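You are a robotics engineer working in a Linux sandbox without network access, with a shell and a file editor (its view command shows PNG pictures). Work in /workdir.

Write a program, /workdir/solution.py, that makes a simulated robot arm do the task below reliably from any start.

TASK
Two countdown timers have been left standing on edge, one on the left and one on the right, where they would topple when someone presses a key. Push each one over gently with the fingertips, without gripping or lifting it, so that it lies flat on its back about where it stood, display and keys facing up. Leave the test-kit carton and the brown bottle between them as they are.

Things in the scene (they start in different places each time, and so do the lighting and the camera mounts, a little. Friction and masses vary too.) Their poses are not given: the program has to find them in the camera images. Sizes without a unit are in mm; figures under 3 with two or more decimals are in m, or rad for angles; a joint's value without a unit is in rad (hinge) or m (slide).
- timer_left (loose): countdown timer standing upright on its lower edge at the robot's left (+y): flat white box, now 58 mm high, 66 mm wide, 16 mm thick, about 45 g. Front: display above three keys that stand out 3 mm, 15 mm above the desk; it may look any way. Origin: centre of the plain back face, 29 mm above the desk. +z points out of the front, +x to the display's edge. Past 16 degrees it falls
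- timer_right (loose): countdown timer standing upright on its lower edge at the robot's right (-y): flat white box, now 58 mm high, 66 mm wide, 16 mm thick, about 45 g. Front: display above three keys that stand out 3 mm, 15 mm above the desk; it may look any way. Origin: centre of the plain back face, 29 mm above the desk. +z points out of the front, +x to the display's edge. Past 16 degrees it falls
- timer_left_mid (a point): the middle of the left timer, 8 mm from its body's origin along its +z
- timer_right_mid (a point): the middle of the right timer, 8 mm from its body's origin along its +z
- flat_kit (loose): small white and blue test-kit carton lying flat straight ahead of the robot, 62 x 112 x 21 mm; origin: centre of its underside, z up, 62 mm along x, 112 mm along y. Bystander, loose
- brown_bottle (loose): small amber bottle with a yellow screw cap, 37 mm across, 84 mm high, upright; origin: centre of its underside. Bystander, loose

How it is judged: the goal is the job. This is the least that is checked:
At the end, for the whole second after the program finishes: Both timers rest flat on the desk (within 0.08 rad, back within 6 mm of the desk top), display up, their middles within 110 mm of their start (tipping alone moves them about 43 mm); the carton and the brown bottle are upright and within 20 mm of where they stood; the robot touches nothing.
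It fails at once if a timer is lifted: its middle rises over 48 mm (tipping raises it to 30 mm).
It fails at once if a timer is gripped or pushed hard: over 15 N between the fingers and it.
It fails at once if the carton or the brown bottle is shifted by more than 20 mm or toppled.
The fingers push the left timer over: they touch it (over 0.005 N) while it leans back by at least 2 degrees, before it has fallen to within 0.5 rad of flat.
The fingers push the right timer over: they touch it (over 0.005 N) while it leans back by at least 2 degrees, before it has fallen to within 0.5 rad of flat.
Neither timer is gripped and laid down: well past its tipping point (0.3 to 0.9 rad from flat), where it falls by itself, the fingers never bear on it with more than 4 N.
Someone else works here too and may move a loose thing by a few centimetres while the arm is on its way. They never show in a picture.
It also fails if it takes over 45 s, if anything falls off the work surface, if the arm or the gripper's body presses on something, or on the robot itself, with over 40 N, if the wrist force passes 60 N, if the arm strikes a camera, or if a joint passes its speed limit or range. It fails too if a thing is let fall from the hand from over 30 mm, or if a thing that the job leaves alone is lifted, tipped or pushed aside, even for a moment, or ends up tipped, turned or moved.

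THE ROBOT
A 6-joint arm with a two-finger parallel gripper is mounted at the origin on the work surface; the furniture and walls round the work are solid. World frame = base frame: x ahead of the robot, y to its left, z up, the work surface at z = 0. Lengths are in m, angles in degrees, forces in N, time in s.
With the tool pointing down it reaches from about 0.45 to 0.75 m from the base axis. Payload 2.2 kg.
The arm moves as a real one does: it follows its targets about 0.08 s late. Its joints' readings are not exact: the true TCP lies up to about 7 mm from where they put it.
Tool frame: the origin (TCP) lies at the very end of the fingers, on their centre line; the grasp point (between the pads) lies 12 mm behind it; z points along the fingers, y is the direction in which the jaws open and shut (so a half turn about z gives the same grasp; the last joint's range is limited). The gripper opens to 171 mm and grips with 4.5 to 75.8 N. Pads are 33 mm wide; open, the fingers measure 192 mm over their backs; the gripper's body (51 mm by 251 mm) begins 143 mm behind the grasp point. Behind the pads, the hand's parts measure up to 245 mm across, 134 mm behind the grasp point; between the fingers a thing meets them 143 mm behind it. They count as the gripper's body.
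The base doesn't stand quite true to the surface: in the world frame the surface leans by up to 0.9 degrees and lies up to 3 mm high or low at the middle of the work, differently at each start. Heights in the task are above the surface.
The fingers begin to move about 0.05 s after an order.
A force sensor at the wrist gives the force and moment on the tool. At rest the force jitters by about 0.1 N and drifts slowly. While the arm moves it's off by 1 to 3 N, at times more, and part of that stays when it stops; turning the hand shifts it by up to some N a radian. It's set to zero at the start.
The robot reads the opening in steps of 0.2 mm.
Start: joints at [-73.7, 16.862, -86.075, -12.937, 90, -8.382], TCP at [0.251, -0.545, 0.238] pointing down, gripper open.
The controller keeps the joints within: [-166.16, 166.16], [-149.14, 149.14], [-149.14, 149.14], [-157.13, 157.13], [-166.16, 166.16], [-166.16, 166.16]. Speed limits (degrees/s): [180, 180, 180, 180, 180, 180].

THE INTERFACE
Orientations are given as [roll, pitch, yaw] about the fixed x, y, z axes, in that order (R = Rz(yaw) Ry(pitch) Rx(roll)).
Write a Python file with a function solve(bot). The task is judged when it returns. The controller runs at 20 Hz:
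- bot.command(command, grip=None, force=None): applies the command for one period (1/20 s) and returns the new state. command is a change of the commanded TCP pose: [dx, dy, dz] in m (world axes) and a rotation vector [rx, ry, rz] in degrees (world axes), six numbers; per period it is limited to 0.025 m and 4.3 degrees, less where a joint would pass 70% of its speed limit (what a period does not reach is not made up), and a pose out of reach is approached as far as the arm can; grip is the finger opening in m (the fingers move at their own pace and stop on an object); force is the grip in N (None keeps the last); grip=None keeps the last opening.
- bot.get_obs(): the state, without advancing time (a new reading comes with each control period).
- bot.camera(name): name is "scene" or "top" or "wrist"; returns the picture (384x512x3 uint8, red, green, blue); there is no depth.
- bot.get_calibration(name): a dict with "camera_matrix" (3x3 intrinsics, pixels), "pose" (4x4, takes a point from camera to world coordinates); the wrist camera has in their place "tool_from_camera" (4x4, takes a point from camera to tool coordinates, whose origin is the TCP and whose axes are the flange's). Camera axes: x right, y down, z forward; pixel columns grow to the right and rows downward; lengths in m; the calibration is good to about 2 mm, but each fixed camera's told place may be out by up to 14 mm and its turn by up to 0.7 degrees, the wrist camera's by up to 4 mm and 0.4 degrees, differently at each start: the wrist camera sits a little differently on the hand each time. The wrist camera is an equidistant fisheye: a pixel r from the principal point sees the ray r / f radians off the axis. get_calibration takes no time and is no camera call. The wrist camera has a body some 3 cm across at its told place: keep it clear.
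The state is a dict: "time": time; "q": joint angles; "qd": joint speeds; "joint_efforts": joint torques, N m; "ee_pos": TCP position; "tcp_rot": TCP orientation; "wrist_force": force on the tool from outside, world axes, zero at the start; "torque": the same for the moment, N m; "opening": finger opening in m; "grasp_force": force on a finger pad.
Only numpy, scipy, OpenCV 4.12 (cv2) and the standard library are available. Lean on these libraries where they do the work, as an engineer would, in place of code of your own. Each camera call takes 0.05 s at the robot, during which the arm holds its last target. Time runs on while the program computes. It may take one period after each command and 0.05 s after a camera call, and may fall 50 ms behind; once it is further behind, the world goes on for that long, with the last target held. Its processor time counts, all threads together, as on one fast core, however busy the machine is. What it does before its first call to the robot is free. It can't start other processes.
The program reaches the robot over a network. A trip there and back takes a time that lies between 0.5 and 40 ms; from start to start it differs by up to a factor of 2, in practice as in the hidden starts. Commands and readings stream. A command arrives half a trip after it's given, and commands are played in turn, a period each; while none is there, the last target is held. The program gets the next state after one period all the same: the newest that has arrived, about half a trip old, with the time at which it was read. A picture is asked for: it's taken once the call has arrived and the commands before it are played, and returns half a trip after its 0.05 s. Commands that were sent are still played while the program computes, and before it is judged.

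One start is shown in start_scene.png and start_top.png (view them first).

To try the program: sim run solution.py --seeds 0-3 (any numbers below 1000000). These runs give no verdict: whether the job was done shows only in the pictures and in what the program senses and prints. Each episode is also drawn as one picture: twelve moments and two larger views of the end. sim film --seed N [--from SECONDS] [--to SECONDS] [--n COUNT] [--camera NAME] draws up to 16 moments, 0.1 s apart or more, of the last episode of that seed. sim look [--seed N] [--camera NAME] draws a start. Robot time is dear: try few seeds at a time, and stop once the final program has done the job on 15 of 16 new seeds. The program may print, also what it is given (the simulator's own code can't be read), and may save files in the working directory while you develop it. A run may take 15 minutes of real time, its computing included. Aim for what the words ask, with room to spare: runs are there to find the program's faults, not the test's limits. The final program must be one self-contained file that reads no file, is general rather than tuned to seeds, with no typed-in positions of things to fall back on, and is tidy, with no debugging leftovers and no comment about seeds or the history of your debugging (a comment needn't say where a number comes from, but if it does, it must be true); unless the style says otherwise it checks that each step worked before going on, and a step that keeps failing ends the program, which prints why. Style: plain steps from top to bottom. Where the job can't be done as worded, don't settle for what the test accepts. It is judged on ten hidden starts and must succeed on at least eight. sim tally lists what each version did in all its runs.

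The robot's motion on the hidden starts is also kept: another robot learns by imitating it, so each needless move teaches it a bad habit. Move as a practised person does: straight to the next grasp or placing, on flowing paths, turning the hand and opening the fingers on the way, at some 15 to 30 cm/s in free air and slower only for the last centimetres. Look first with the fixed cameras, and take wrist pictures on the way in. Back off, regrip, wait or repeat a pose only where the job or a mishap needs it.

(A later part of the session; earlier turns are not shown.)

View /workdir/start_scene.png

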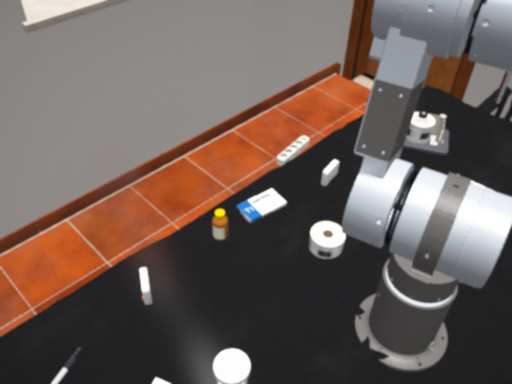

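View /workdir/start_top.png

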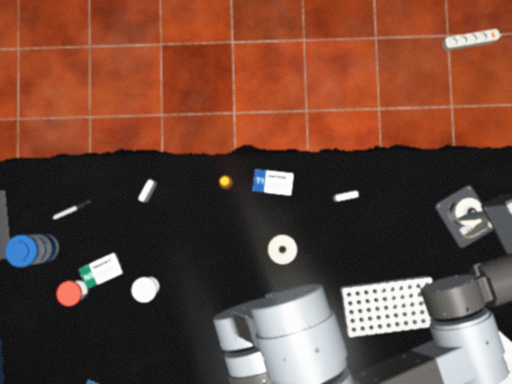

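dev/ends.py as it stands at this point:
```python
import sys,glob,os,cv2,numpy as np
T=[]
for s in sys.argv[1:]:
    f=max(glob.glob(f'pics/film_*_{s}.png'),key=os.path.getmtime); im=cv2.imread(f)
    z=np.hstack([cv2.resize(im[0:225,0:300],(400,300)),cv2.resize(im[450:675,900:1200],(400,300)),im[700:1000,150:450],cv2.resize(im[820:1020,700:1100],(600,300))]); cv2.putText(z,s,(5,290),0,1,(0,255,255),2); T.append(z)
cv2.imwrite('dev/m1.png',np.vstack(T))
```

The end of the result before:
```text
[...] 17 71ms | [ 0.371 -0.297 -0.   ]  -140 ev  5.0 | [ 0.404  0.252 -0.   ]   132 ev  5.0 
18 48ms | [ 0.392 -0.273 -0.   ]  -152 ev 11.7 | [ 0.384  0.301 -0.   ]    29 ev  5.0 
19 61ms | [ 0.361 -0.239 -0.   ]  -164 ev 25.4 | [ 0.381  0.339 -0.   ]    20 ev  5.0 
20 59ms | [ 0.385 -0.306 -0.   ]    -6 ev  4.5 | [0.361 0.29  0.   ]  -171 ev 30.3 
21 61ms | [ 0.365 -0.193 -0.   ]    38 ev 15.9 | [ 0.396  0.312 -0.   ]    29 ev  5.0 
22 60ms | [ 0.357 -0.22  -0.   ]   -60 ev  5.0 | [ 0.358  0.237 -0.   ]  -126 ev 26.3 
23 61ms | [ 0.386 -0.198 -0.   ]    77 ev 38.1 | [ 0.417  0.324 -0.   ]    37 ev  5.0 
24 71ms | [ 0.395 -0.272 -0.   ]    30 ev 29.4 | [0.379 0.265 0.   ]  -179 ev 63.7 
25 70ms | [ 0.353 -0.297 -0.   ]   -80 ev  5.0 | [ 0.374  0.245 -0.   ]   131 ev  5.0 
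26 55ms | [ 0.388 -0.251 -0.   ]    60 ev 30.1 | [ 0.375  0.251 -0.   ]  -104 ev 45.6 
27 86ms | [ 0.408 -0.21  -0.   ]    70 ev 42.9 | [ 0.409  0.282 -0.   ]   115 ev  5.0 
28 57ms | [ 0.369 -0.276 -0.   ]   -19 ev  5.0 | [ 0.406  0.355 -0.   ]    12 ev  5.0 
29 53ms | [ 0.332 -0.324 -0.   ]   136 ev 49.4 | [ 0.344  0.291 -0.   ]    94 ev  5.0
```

```bash
cd /workdir; awk 'length>100' solution.py; md5sum solution.py; sim run solution.py --seeds 103-107 | grep -v drawn; python3 dev/ends.py 103 104 105 106 107
```

View /workdir/dev/m1.png

```text
cd33c69310eed8e6f6b10475c8ff6cd2  solution.py
seed 103: ran (9.99 s)
  peaks (forces smoothed over 0.04 s; joint_speed as a share of its limit): {'wrist_N': 3.29, 'joint_speed': 0.22}; upsets: ['timer_left was moved 18 mm at 5.1 s']
  printed:
    The right timer lies on its back, display up.
    The left timer lies on its back, display up.
seed 104: ran (9.12 s)
  peaks (forces smoothed over 0.04 s; joint_speed as a share of its limit): {'wrist_N': 3.28, 'joint_speed': 0.38}
  printed:
    The right timer lies on its back, display up.
    The left timer lies on its back, display up.
seed 105: ran (9.32 s)
  peaks (forces smoothed over 0.04 s; joint_speed as a share of its limit): {'wrist_N': 3.26, 'joint_speed': 0.23}; upsets: ['timer_left was moved 29 mm at 5.5 s']
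  printed:
    The right timer lies on its back, display up.
    The left timer lies on its back, display up.
seed 106: ran (9.02 s)
  peaks (forces smoothed over 0.04 s; joint_speed as a share of its limit): {'wrist_N': 3.32, 'joint_speed': 0.41}
  printed:
    The right timer lies on its back, display up.
    The left timer lies on its back, display up.
seed 107: ran (8.93 s)
  peaks (forces smoothed over 0.04 s; joint_speed as a share of its limit): {'wrist_N': 3.59, 'joint_speed': 0.24}
  printed:
    The right timer lies on its back, display up.
    The left timer lies on its back, display up.
5 run
```

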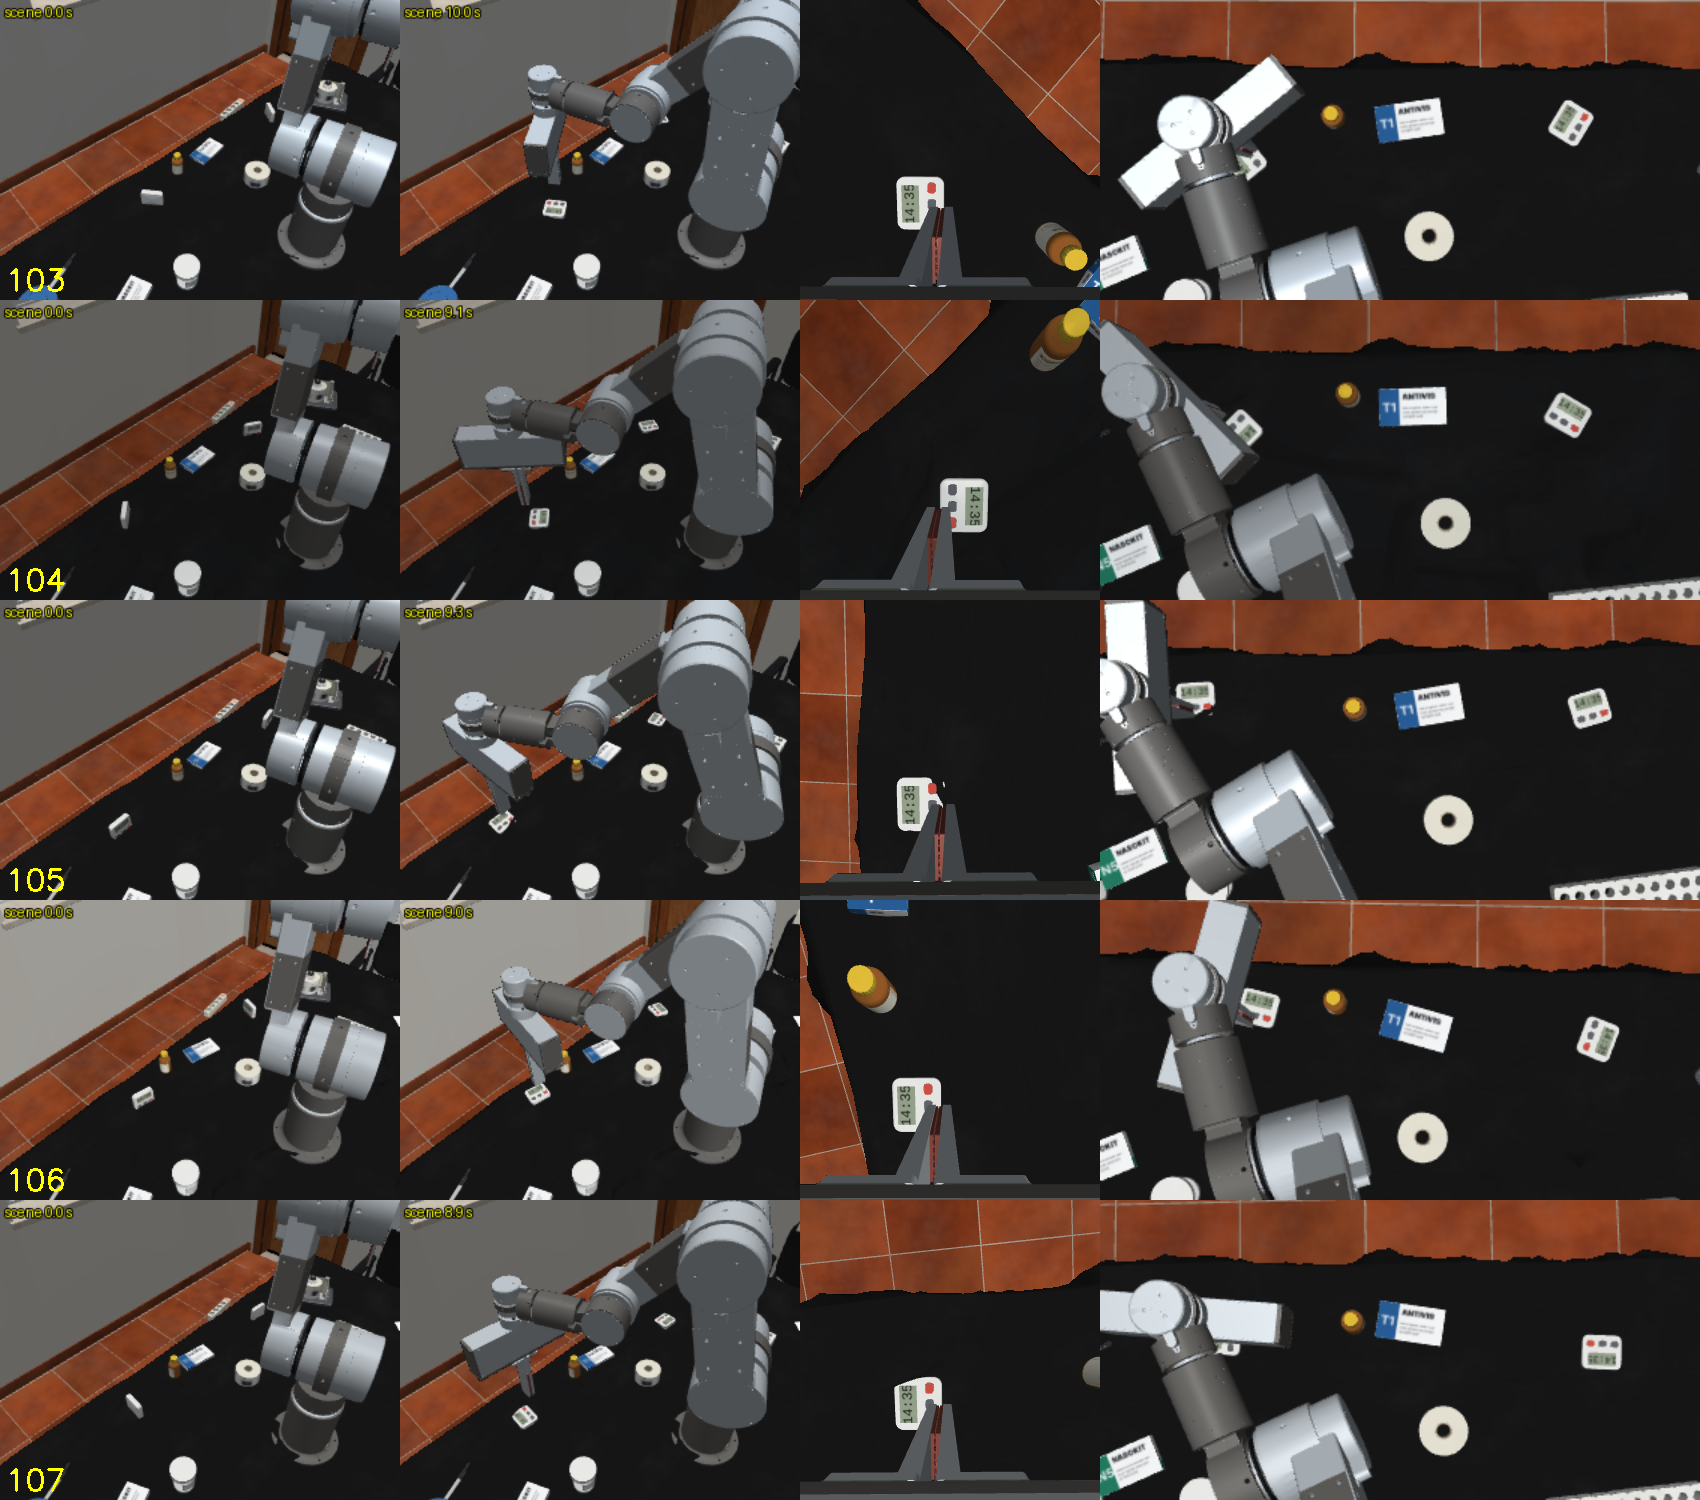

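```bash
cd /workdir; sim film --seed 103 --from 5.8 --to 7.6 --n 8 --camera wrist; cp $(ls -t pics/part_* | head -1) dev/z.png; sim run solution.py --seeds 108-113 | grep -v drawn; python3 dev/ends.py 108 109 110 111 112 113
```

View /workdir/dev/z.png

View /workdir/dev/m1.png

```text
picture: /workdir/pics/part_3_103.png
seed 108: ran (9.32 s)
  peaks (forces smoothed over 0.04 s; joint_speed as a share of its limit): {'wrist_N': 3.88, 'joint_speed': 0.36}; upsets: ['timer_left was moved 27 mm at 5.2 s']
  printed:
    The right timer lies on its back, display up.
    The left timer lies on its back, display up.
seed 109: ran (9.28 s)
  peaks (forces smoothed over 0.04 s; joint_speed as a share of its limit): {'wrist_N': 3.42, 'joint_speed': 0.22}
  printed:
    The right timer lies on its back, display up.
    The left timer lies on its back, display up.
seed 110: ran (8.81 s)
  peaks (forces smoothed over 0.04 s; joint_speed as a share of its limit): {'wrist_N': 3.27, 'joint_speed': 0.39}
  printed:
    The right timer lies on its back, display up.
    The left timer lies on its back, display up.
seed 111: ran (8.75 s)
  peaks (forces smoothed over 0.04 s; joint_speed as a share of its limit): {'wrist_N': 3.63, 'joint_speed': 0.28}
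  printed:
    The right timer lies on its back, display up.
    The left timer lies on its back, display up.
seed 112: ran (9.24 s)
  peaks (forces smoothed over 0.04 s; joint_speed as a share of its limit): {'wrist_N': 3.19, 'joint_speed': 0.4}
  printed:
    The right timer lies on its back, display up.
    The left timer lies on its back, display up.
seed 113: ran (8.84 s)
  peaks (forces smoothed over 0.04 s; joint_speed as a share of its limit): {'wrist_N': 3.3, 'joint_speed': 0.29}
  printed:
    The right timer lies on its back, display up.
    The left timer lies on its back, display up.
6 run
```

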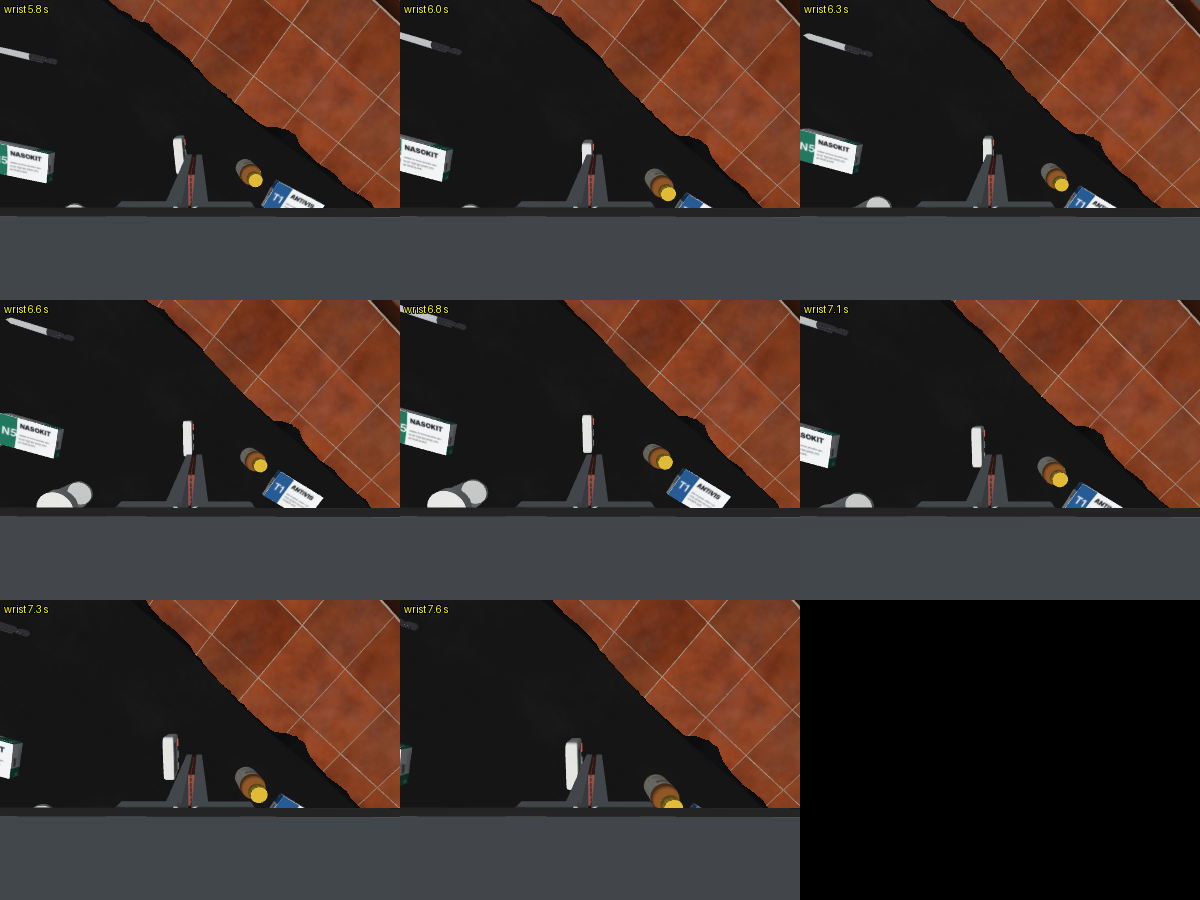

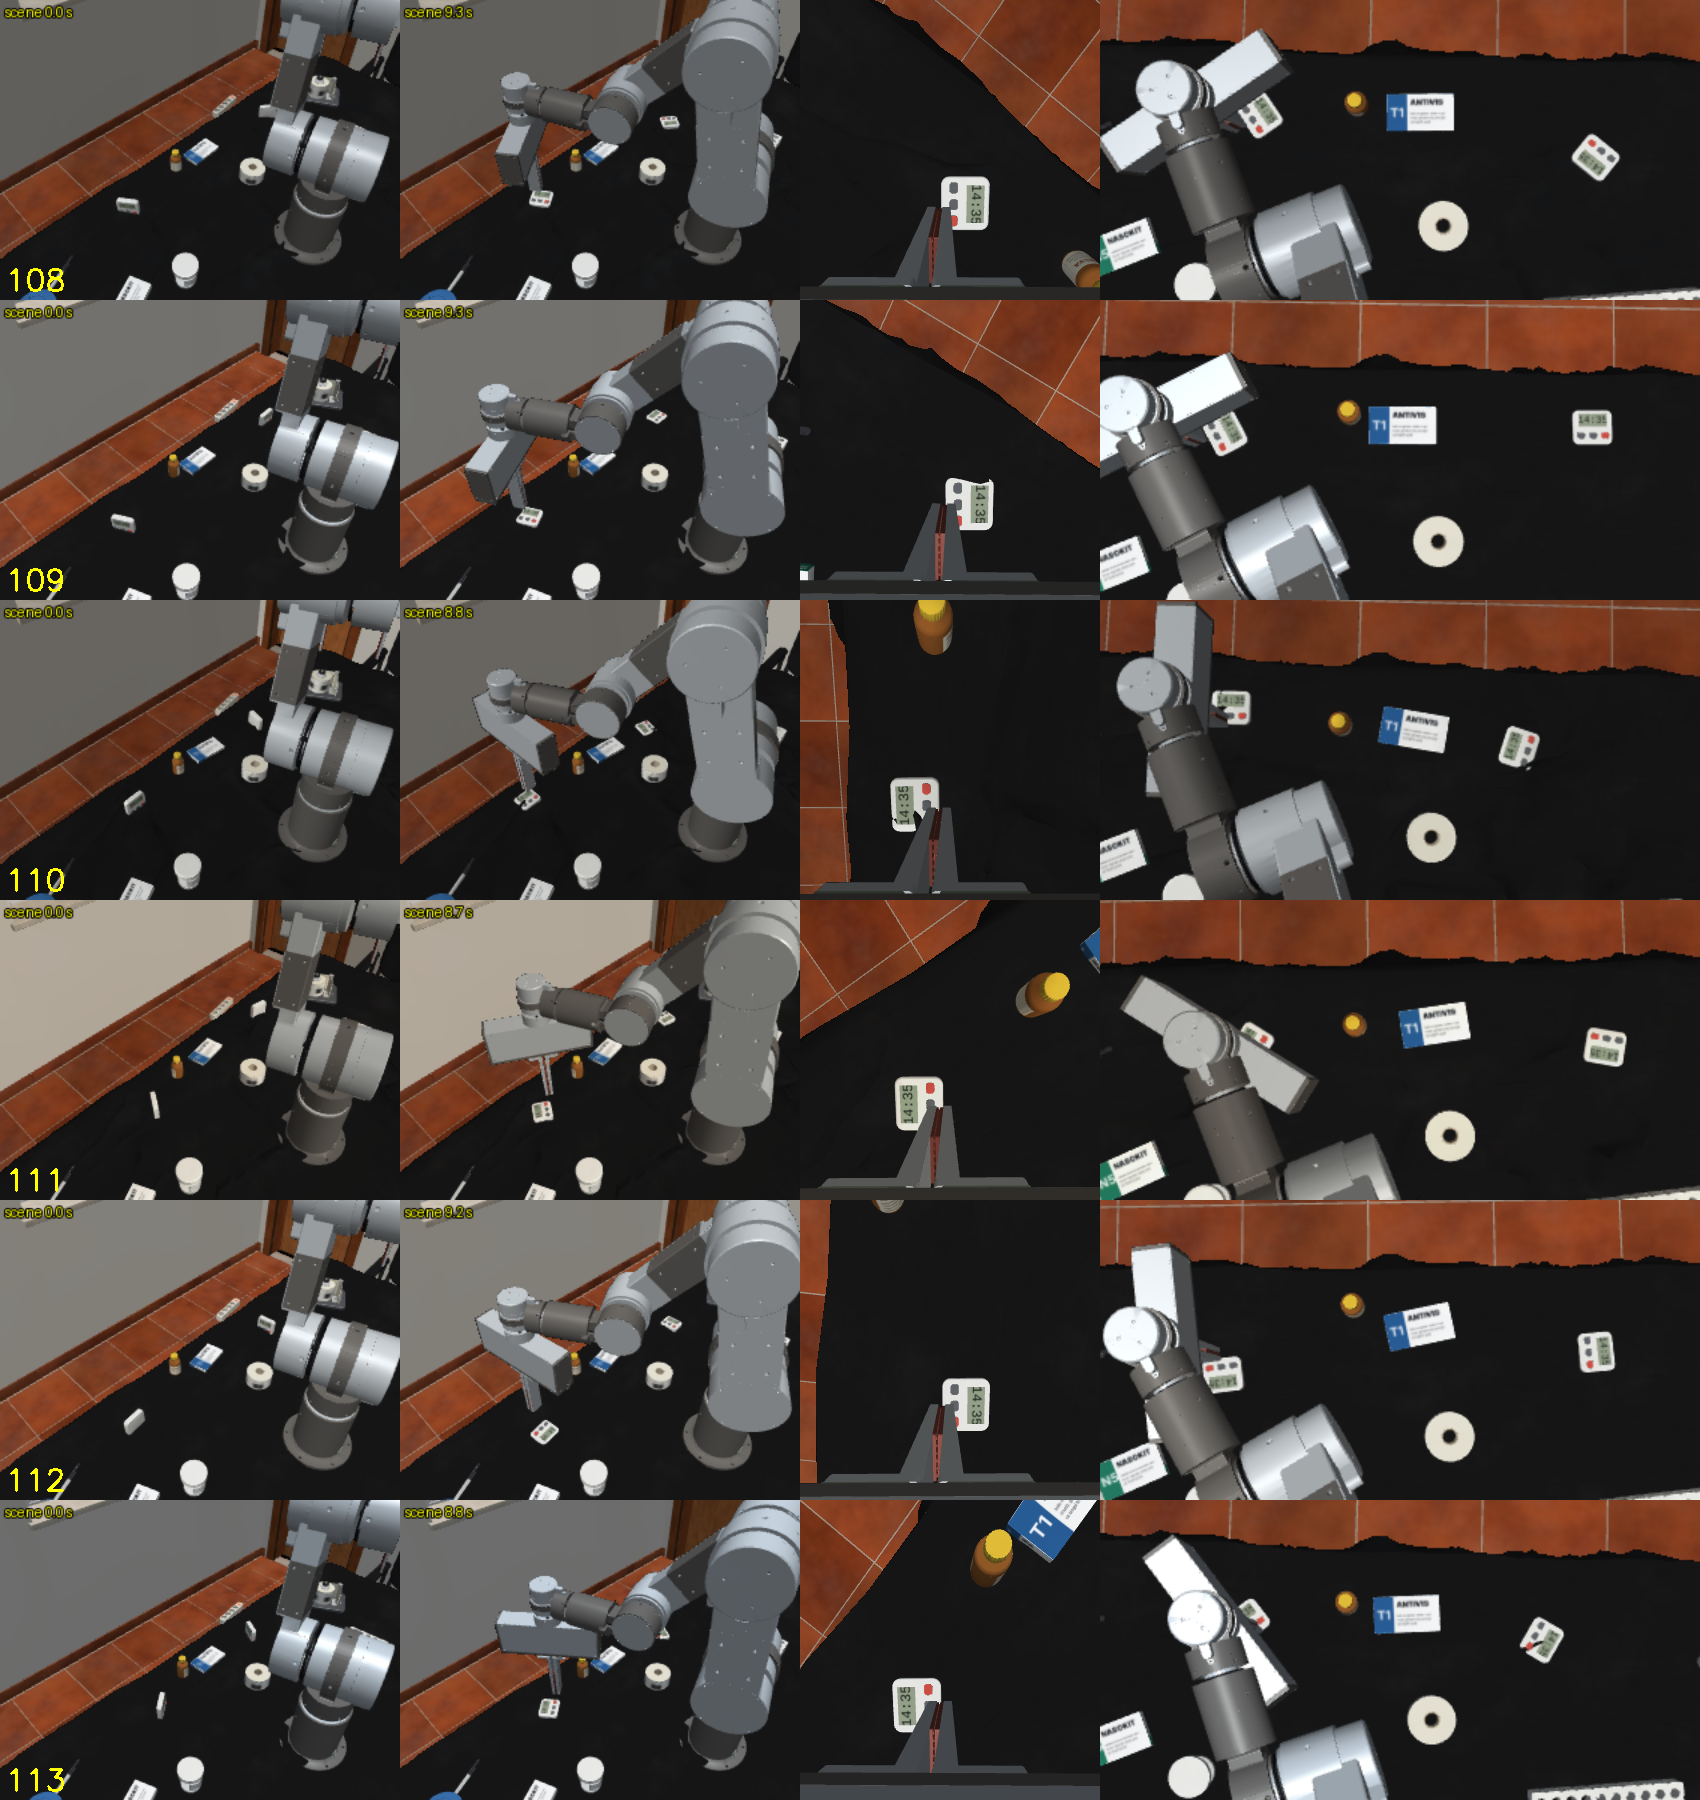

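```bash
cd /workdir; sim run solution.py --seeds 114-119 | grep -v drawn; python3 dev/ends.py 114 115 116 117 118 119; md5sum solution.py; sim tally
```

View /workdir/dev/m1.png

```text
seed 114: ran (8.7 s)
  peaks (forces smoothed over 0.04 s; joint_speed as a share of its limit): {'wrist_N': 3.32, 'joint_speed': 0.25}
  printed:
    The right timer lies on its back, display up.
    The left timer lies on its back, display up.
seed 115: ran (8.97 s)
  peaks (forces smoothed over 0.04 s; joint_speed as a share of its limit): {'wrist_N': 3.69, 'joint_speed': 0.32}
  printed:
    The right timer lies on its back, display up.
    The left timer lies on its back, display up.
seed 116: ran (8.98 s)
  peaks (forces smoothed over 0.04 s; joint_speed as a share of its limit): {'wrist_N': 3.52, 'joint_speed': 0.24}
  printed:
    The right timer lies on its back, display up.
    The left timer lies on its back, display up.
seed 117: ran (9.27 s)
  peaks (forces smoothed over 0.04 s; joint_speed as a share of its limit): {'wrist_N': 3.37, 'joint_speed': 0.38}; upsets: ['timer_left was moved 29 mm at 5.0 s']
  printed:
    The right timer lies on its back, display up.
    The left timer lies on its back, display up.
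seed 118: ran (9.48 s)
  peaks (forces smoothed over 0.04 s; joint_speed as a share of its limit): {'wrist_N': 3.84, 'joint_speed': 0.32}; upsets: ['timer_left was moved 15 mm at 5.4 s']
  printed:
    The right timer lies on its back, display up.
    The left timer lies on its back, display up.
seed 119: ran (9.69 s)
  peaks (forces smoothed over 0.04 s; joint_speed as a share of its limit): {'wrist_N': 3.43, 'joint_speed': 0.21}; upsets: ['timer_left was moved 27 mm at 5.6 s']
  printed:
    The right timer lies on its back, display up.
    The left timer lies on its back, display up.
6 run
cd33c69310eed8e6f6b10475c8ff6cd2  solution.py
version 1, dev/probe0.py: 1 runs, on seeds 0; peak wrist force 0 N, highest fall 0 mm, largest shift of a thing to be left alone 0 mm
version 2, dev/probe1.py: 1 runs, on seeds 1; peak wrist force 7 N, highest fall 9 mm, largest shift of a thing to be left alone 0 mm
version 3, dev/run.py: 3 runs, on seeds 0-2; peak wrist force 4 N, highest fall 8 mm, largest shift of a thing to be left alone 0 mm
version 4, dev/runA.py: 2 runs, on seeds 3-4; peak wrist force 3 N, highest fall 9 mm, largest shift of a thing to be left alone 0 mm
version 5, dev/runB.py: 1 runs, on seeds 5; peak wrist force 3 N, highest fall 6 mm, largest shift of a thing to be left alone 0 mm
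version 6, solution.py: 4 runs, on seeds 100-103; peak wrist force 4 N, highest fall 10 mm, largest shift of a thing to be left alone 0 mm
version 7, solution.py as it stands: 17 runs, on seeds 103-119; peak wrist force 4 N, highest fall 10 mm, largest shift of a thing to be left alone 0 mm
```

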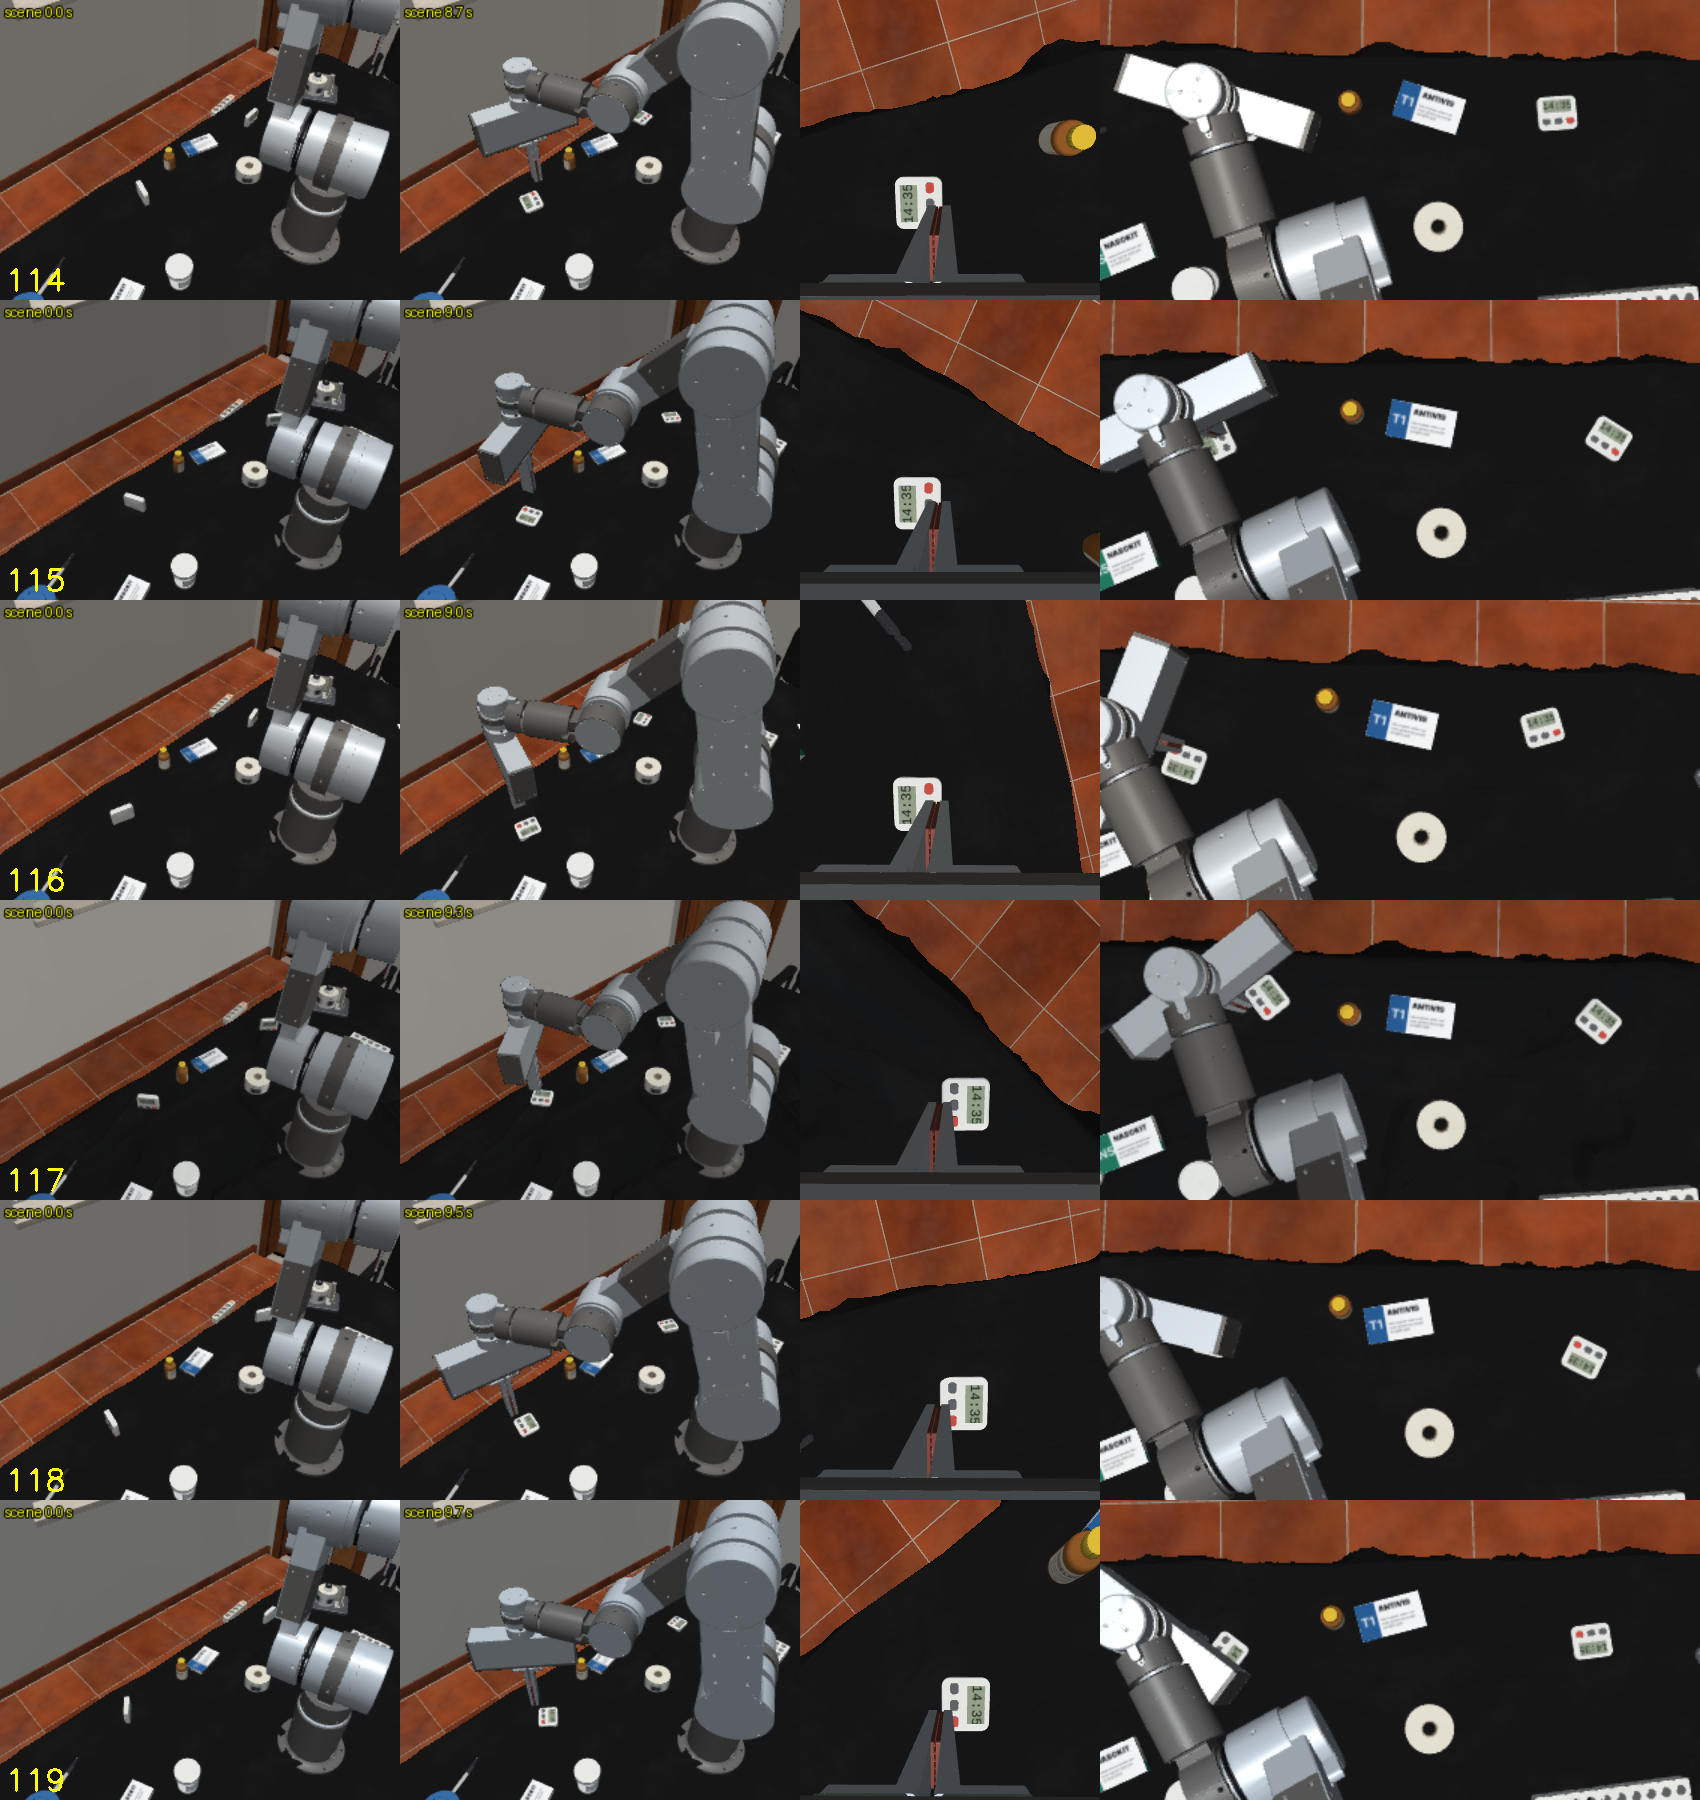

